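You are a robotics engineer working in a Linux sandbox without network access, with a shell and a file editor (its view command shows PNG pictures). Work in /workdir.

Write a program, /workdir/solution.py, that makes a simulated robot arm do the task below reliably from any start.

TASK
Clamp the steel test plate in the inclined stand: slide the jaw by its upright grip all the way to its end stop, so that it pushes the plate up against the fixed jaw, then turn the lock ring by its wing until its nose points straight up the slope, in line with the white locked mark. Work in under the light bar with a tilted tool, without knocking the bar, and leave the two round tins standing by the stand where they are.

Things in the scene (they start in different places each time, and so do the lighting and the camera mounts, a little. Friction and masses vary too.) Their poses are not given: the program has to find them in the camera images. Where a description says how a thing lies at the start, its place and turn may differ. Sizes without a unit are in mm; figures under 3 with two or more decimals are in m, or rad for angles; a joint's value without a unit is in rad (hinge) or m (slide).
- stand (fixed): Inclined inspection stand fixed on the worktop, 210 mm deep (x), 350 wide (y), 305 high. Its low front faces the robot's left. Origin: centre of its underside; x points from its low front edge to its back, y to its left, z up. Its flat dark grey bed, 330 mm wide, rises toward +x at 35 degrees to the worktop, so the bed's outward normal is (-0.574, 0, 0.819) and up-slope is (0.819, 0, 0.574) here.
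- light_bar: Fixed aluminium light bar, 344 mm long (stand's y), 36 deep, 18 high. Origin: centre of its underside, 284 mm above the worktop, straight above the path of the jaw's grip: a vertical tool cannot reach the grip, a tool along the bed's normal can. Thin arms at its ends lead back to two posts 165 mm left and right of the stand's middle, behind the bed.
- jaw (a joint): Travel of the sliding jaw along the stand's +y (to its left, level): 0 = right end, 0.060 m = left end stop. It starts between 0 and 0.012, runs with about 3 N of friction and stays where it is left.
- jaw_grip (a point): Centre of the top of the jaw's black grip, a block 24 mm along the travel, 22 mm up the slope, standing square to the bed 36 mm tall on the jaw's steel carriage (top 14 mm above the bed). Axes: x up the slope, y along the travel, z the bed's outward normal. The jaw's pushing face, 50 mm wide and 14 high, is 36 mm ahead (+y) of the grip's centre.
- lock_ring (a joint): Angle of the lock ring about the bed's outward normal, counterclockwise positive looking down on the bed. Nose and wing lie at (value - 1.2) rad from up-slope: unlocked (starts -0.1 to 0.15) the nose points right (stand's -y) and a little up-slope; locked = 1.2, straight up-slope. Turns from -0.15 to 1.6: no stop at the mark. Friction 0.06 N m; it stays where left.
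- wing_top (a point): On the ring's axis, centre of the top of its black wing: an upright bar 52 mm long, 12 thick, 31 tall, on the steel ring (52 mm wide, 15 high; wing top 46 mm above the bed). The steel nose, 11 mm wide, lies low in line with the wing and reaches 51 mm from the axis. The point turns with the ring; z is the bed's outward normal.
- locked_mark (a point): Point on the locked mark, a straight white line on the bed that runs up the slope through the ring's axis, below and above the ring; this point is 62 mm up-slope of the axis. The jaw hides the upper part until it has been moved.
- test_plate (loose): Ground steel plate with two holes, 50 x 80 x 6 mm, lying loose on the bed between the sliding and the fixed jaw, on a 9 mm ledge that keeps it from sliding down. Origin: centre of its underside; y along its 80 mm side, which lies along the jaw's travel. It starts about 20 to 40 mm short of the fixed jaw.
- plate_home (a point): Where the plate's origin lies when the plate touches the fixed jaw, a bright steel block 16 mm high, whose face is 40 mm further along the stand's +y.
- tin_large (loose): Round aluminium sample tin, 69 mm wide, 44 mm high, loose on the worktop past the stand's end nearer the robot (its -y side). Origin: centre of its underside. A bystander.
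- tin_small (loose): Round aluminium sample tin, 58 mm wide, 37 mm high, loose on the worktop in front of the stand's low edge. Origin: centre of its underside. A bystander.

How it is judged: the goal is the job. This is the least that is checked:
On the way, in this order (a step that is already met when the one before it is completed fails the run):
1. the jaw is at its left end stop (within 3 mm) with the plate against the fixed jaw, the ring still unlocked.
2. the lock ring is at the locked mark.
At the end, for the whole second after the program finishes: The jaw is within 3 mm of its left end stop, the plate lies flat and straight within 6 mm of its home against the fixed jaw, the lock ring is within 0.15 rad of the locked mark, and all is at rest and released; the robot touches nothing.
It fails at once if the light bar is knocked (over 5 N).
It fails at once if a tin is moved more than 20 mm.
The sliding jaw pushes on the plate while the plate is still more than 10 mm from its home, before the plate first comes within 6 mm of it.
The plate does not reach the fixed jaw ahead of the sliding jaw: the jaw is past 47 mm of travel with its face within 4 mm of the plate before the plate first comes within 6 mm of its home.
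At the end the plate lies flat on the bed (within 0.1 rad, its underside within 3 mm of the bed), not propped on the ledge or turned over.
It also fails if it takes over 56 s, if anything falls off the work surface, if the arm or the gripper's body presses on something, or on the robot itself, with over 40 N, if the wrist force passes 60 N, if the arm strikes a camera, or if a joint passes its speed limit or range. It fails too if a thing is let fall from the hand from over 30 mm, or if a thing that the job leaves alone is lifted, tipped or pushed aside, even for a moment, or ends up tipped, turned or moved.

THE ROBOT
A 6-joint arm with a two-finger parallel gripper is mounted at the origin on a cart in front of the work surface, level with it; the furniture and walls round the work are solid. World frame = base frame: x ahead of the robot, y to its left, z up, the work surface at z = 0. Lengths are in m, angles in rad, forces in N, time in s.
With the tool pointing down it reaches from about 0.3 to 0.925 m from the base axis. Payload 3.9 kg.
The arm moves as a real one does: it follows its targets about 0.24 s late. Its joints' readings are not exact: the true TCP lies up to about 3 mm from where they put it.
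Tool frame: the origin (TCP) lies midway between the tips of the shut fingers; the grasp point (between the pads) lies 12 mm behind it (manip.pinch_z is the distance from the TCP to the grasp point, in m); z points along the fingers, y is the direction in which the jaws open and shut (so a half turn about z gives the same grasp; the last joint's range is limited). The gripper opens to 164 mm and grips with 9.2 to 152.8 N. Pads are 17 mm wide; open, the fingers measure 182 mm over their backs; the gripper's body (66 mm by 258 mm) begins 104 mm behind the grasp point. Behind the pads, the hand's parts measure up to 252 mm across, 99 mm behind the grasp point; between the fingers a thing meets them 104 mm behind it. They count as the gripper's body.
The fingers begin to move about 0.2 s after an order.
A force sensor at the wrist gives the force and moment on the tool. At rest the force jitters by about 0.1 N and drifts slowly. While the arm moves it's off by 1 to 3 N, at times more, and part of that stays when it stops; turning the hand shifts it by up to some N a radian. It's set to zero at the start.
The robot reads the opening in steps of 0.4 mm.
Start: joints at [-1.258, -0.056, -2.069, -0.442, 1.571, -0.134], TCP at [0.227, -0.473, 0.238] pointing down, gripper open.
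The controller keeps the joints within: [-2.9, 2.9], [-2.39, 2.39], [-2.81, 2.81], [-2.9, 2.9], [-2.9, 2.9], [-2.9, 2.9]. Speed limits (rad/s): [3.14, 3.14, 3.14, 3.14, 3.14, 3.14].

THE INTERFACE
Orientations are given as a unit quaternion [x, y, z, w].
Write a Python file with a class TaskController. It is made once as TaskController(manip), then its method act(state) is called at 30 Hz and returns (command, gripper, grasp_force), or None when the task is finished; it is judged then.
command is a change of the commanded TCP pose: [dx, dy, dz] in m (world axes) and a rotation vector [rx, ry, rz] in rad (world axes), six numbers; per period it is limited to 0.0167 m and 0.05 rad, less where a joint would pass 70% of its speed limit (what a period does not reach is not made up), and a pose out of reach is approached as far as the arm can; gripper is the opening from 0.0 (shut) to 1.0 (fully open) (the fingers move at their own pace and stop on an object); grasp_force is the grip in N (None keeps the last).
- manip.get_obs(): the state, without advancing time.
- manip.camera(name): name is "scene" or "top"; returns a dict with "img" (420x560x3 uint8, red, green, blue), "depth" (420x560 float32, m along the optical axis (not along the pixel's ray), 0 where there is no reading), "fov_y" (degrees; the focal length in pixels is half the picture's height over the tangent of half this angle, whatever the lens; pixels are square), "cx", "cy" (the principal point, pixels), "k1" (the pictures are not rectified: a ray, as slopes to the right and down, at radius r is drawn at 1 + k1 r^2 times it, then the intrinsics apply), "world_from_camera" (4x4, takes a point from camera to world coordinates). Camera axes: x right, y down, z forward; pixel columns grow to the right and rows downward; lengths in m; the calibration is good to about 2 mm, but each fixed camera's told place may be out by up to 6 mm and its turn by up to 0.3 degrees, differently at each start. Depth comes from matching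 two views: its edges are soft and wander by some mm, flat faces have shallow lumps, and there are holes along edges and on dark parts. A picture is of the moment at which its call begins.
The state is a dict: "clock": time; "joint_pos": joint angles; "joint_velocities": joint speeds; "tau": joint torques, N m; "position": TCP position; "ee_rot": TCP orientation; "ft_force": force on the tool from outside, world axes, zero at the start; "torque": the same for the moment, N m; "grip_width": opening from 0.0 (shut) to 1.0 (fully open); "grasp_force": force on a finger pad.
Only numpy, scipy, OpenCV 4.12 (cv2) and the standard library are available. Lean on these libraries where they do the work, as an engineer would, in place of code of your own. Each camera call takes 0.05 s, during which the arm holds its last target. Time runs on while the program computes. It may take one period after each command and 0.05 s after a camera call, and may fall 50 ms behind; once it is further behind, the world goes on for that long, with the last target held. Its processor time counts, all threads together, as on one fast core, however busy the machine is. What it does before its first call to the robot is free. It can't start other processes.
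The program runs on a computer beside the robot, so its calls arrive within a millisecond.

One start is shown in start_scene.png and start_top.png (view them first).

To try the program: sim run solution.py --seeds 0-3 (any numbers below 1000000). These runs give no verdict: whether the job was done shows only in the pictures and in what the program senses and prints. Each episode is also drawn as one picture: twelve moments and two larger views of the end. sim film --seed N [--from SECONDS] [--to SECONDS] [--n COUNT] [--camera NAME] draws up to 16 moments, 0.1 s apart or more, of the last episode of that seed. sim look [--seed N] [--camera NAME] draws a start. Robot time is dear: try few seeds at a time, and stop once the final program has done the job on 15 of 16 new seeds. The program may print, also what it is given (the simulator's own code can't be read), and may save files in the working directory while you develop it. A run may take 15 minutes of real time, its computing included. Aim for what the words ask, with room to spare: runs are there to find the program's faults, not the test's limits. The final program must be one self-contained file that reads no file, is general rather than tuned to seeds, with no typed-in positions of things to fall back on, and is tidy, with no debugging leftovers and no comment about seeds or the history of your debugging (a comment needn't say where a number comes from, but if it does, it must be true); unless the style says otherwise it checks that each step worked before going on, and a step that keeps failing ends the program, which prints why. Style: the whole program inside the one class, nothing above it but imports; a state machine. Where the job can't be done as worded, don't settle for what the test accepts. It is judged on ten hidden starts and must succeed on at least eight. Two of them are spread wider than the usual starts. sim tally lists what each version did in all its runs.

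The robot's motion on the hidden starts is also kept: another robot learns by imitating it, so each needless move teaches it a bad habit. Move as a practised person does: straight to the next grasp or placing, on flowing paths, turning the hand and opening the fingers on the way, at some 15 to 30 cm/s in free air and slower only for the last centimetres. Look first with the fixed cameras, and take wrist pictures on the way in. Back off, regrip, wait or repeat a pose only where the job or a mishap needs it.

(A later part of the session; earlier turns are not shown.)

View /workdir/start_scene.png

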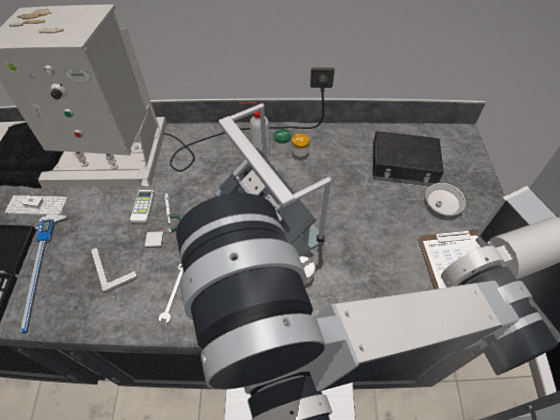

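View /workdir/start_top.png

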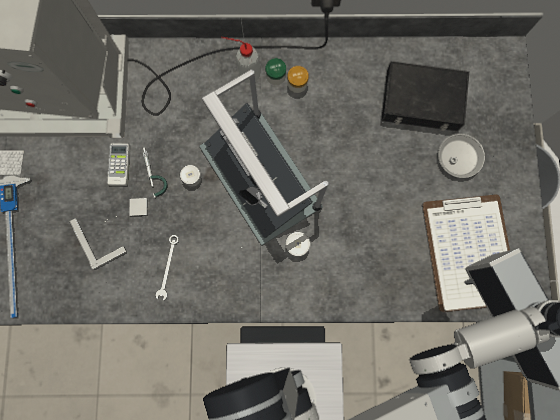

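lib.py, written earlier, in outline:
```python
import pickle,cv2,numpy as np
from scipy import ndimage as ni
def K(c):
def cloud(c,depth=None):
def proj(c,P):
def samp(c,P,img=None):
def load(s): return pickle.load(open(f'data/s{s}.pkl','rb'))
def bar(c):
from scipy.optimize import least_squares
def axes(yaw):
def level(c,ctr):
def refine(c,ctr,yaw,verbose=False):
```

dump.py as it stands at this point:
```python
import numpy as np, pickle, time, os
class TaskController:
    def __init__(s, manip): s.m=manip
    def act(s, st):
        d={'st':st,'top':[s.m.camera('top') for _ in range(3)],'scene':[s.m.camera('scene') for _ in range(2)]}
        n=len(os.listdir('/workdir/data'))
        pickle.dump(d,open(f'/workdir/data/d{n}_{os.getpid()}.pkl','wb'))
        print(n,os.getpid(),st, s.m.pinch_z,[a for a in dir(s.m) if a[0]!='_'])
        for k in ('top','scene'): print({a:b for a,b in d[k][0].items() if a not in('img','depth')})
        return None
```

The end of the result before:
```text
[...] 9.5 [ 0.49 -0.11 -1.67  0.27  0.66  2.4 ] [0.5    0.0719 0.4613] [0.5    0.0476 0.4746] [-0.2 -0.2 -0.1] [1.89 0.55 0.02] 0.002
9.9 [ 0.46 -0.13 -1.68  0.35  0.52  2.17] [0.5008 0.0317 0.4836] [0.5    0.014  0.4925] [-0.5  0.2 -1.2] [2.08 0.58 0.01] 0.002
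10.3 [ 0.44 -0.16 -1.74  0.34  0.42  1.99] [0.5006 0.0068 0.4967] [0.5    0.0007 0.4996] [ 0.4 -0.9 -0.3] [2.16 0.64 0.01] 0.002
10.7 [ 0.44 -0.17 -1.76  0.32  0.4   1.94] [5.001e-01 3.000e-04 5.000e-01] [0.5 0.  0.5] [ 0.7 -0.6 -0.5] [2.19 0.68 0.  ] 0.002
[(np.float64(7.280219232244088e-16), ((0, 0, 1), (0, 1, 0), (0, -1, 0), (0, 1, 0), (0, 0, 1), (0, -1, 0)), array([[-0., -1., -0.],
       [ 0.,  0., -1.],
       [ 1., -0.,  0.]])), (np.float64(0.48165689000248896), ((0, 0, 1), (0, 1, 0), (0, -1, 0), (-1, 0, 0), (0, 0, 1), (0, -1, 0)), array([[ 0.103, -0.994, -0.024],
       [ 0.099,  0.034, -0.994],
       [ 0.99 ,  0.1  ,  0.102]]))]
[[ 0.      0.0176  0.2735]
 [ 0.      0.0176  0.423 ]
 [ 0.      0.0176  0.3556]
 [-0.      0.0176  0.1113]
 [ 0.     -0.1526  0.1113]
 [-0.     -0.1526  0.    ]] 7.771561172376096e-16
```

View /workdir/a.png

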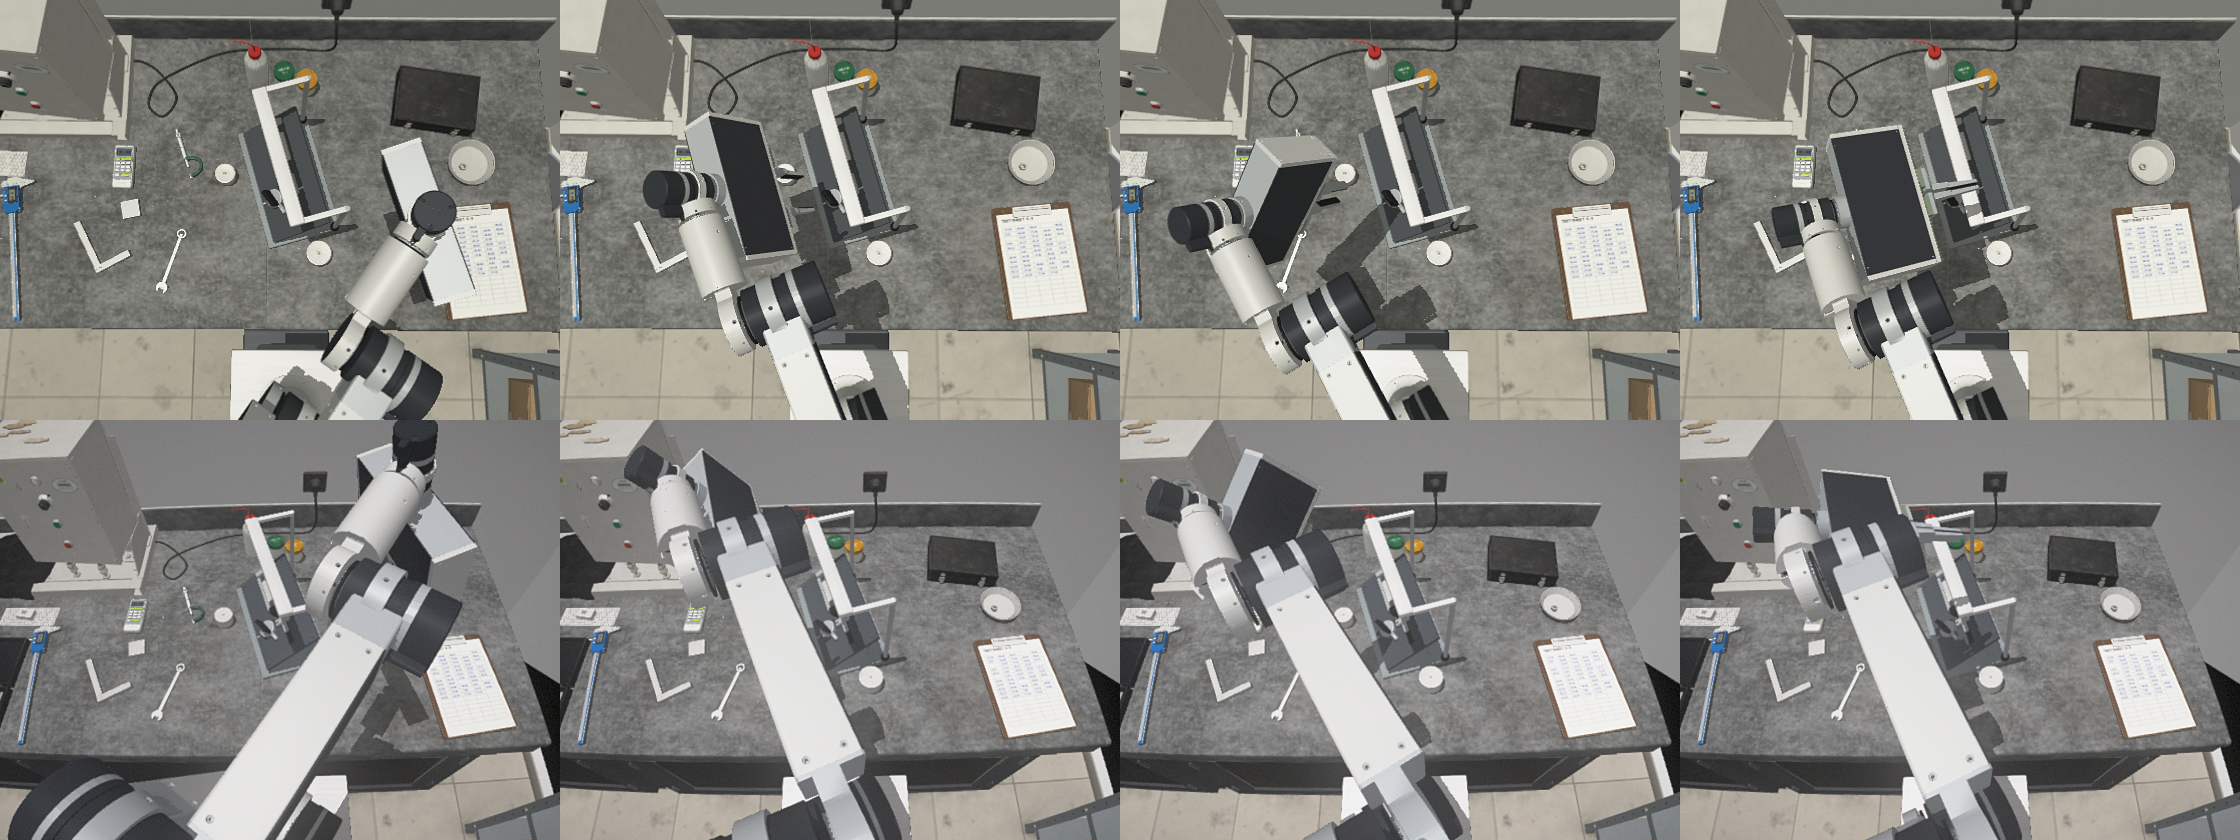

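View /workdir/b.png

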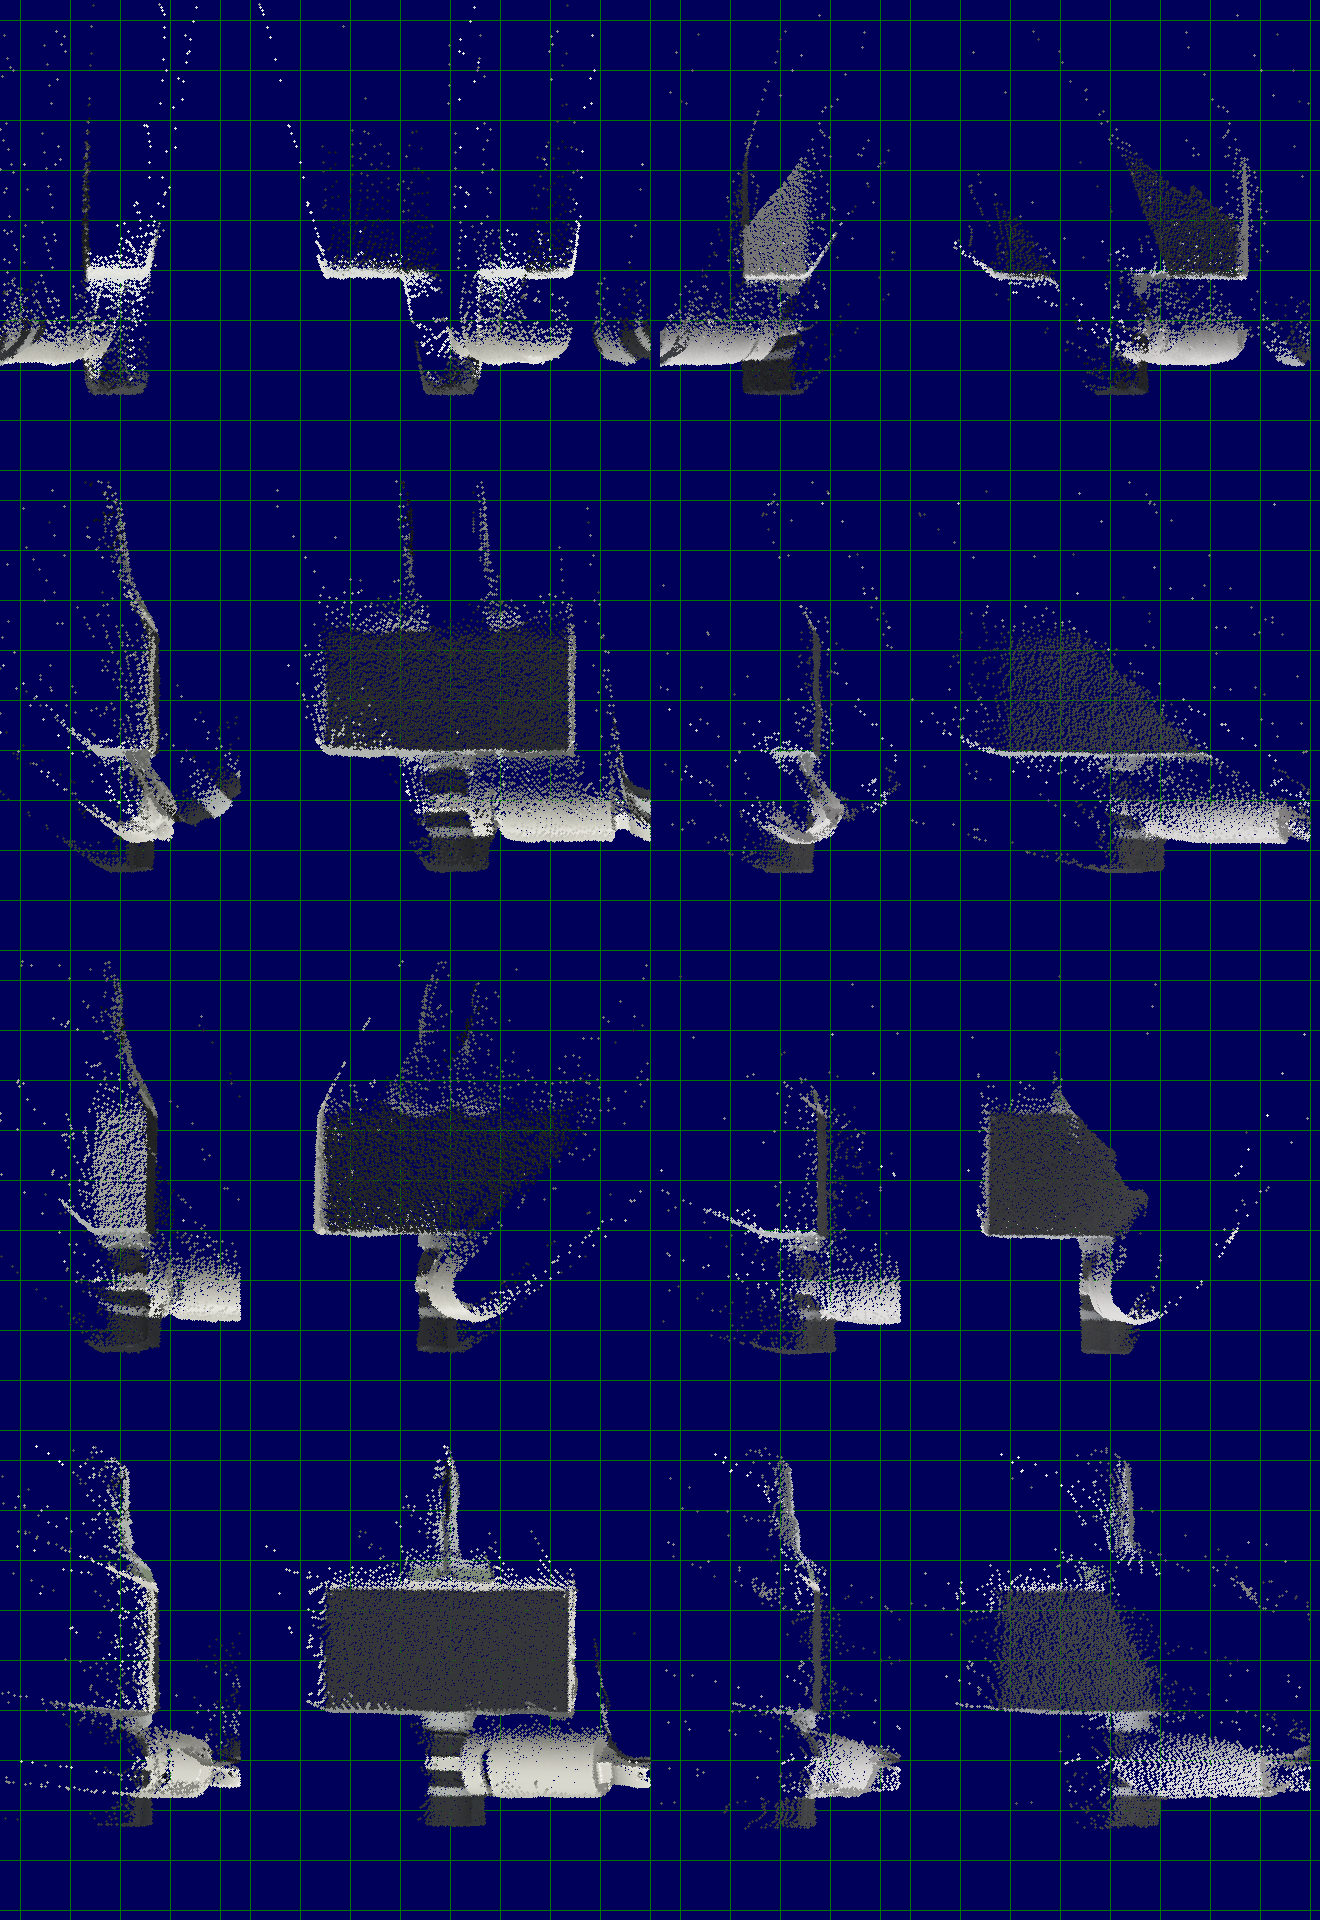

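```bash
cd /workdir; sed -i "s#n=len.*#import hashlib; n=hashlib.md5(d['top'][0]['world_from_camera'].tobytes()).hexdigest()[:6]#; s#d{n}_{os.getpid()}#h{n}#; s#print(n,os.*#print('ID',n)#; /for k in/d" dump.py
sim run dump.py --seeds 4-15 > out.txt; awk '/^seed/{s=$2;sub(":","",s)} /ID/{print "mv data/h"$2".pkl data/s"s".pkl"}' out.txt | sh; ls data
cat > kin.py <<'E'
import numpy as np
from scipy.spatial.transform import Rotation as R
AX=np.array([(0,0,1),(0,1,0),(0,-1,0),(0,1,0),(0,0,1),(0,-1,0)],float)
L=np.array([(0,0,.2735),(0,0,.423),(0,0,.3556),(0,.0704,.2226),(0,0,0),(0,-.3052,0)])
E=np.array([[0,-1,0],[0,0,-1],[1,0,0.]])
def frames(q):
    r=np.eye(3);p=np.zeros(3);F=[]
    for j in range(6):
        r=r@R.from_rotvec(AX[j]*q[j]).as_matrix(); F.append((p,r)); p=p+r@L[j]
    return F,p,r@E
def ik(p,r,q):
    q=q.copy()
    for _ in range(30):
        F,pp,rr=frames(q); e=np.r_[p-pp,R.from_matrix(r@rr.T).as_rotvec()]
        if abs(e).max()<1e-5: break
        J=np.array([np.r_[np.cross(f[1]@a,pp-f[0]),f[1]@a] for f,a in zip(F,AX)]).T
        q+=np.linalg.solve(J,e)
    return q
E
cat > v.py <<'E'
from lib import *
from kin import *
log,pics=pickle.load(open('probe.pkl','rb'))
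print(frames(log[50]['joint_pos'])[1],log[50]['position'])
im=np.full((1000,1400,3),(0,0,90),np.uint8)
im[::50]=(0,120,0);im[:,::50]=(0,120,0)
for st,t,sc in pics:
  F,_,_=frames(st['joint_pos'])
  for c in(t,sc):
    z=c['depth'];ok=(ni.maximum_filter(z,3)-ni.minimum_filter(z,3)<.015).ravel()
    for row,j in enumerate((2,3)):
      p=(cloud(c).reshape(-1,3)-F[3][0])@F[j][1]; col=c['img'].reshape(-1,3)
      m=(abs(p)<.24).all(1)&ok
      for q,k in zip(p[m]*1000,col[m]):
        cv2.circle(im,(int(300+q[1]),int(250+500*row-q[2])),0,k.tolist(),-1);cv2.circle(im,(int(900+q[0]),int(250+500*row-q[2])),0,k.tolist(),-1)
cv2.imwrite('b.png',im[...,::-1])
ims=[]
for s in range(16):
    d=load(s); ctr0,w,z,Ln=bar(d['top'][0]); print(s,ctr0.round(3),np.degrees(np.arctan2(w[1],w[0])).round(1))
    c,dz=level(d['top'][0],ctr0); ctr,yaw=refine(c,ctr0,np.arctan2(w[1],w[0]));ex,ey,ez,up,n=axes(yaw); O=np.r_[ctr,0]
    G=O+ez*(.0637+.05)/np.cos(A35)-.05*n
    Y,S=np.meshgrid(np.linspace(.17,-.17,341),np.linspace(.06,-.12,181))
    ims.append(np.hstack([(255*(samp(k,G+S[...,None]*up+Y[...,None]*ey+.014*n)/255.)**.6).astype(np.uint8) for k in (c,level(d['scene'][0],ctr0)[0])]))
cv2.imwrite('a.png',np.vstack([np.hstack(ims[i:i+2]) for i in range(0,16,2)])[...,::-1])
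E
python v.py
```

View /workdir/a.png

View /workdir/b.png

```text
s0.pkl
s1.pkl
s10.pkl
s11.pkl
s12.pkl
s13.pkl
s14.pkl
s15.pkl
s2.pkl
s3.pkl
s4.pkl
s5.pkl
s6.pkl
s7.pkl
s8.pkl
s9.pkl
[ 0.39232124 -0.28271689  0.39274201] [ 0.39224917 -0.28288989  0.39266195]
0 [0.622 0.036] 15.9
1 [ 0.595 -0.039] 43.3
2 [0.522 0.041] 18.3
3 [ 0.533 -0.167] 32.4
Traceback (most recent call last):
  File "/workdir/v.py", line 19, in <module>
    d=load(s); ctr0,w,z,Ln=bar(d['top'][0]); print(s,ctr0.round(3),np.degrees(np.arctan2(w[1],w[0])).round(1))
                           ~~~^^^^^^^^^^^^^
  File "/workdir/lib.py", line 28, in bar
    p=best; mu=p.mean(0); w=np.linalg.svd(p[:,:2]-mu[:2],full_matrices=False)[2][0]; w*=np.sign(w[0])
               ^^^^^^
AttributeError: 'NoneType' object has no attribute 'mean'
```

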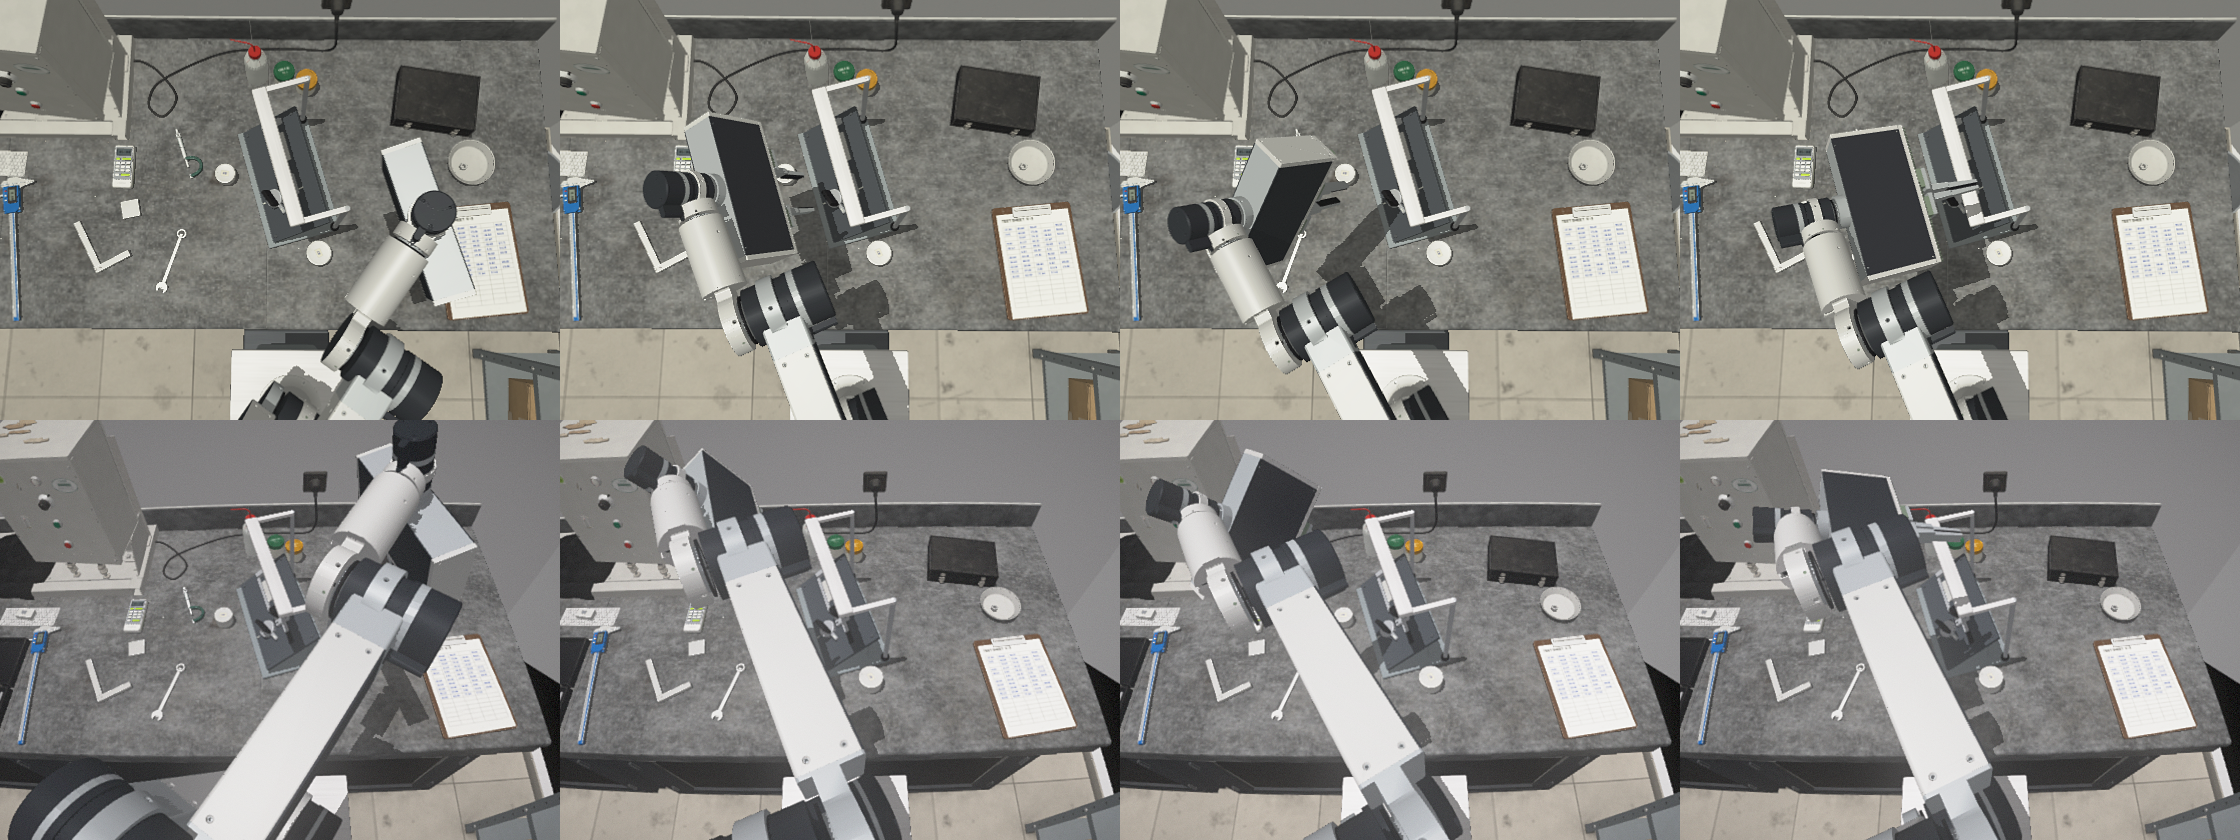

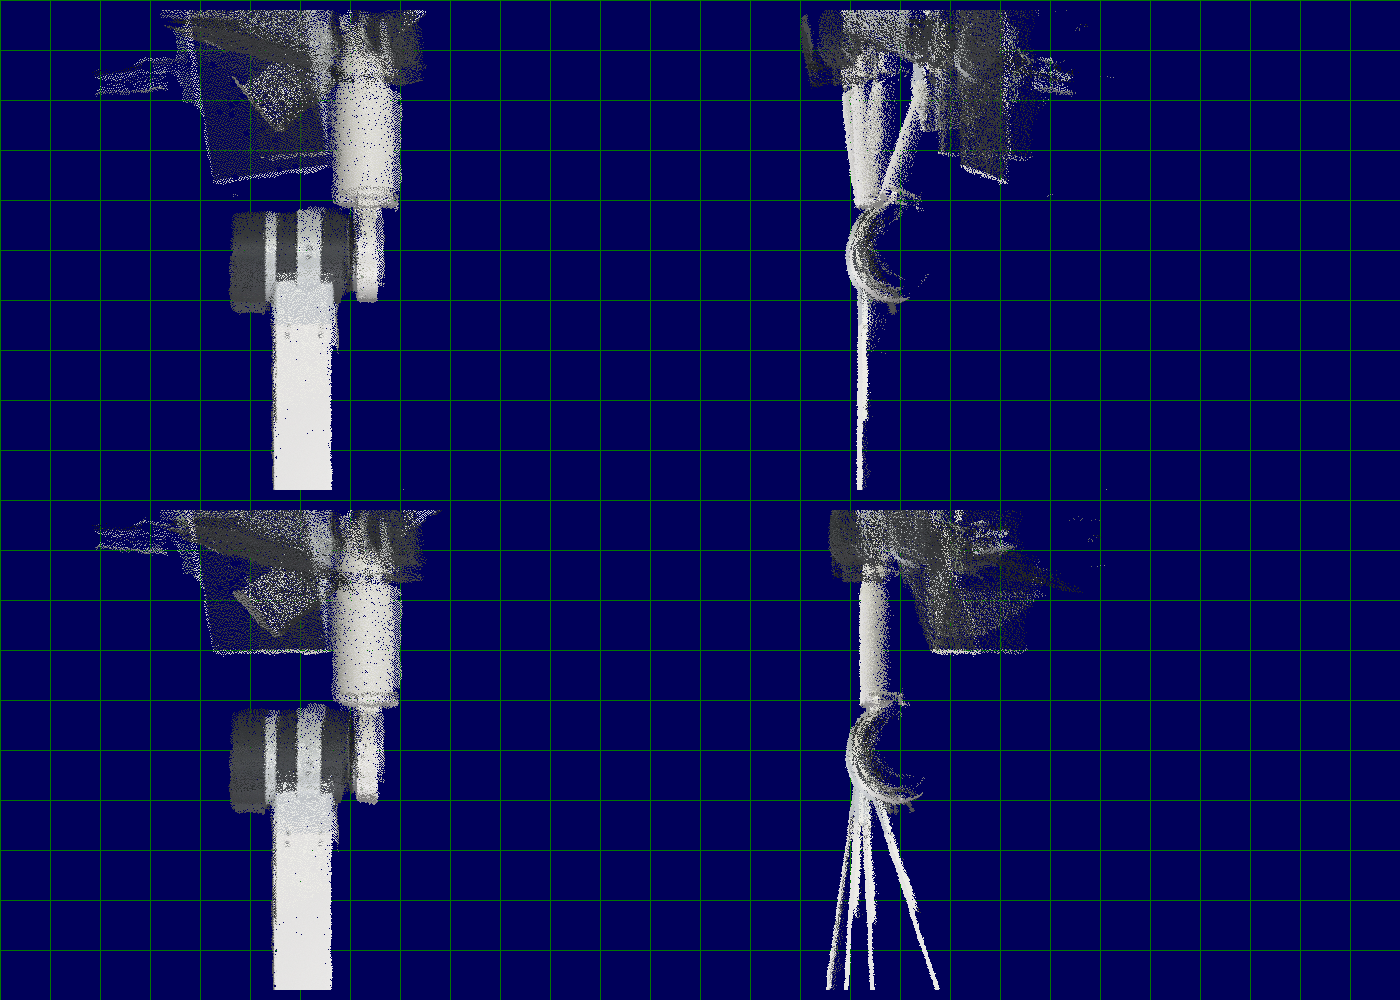

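```bash
cd /workdir; cat > v2.py <<'E'
from lib import *
ims=[]
for s in range(4,16):
    c=load(s)['top'][0]; P=cloud(c); m=(abs(P[...,2]-0.302)<0.015)
    a=c['img'].copy(); b=a//2; b[m]=(255,0,0); b[c['depth']==0]=(0,0,255)
    ims.append(np.hstack([a[30:330,130:430],b[30:330,130:430]]))
cv2.imwrite('a.png',np.vstack([np.hstack(ims[i:i+3]) for i in range(0,12,3)])[...,::-1])
E
python v2.py
```

View /workdir/a.png

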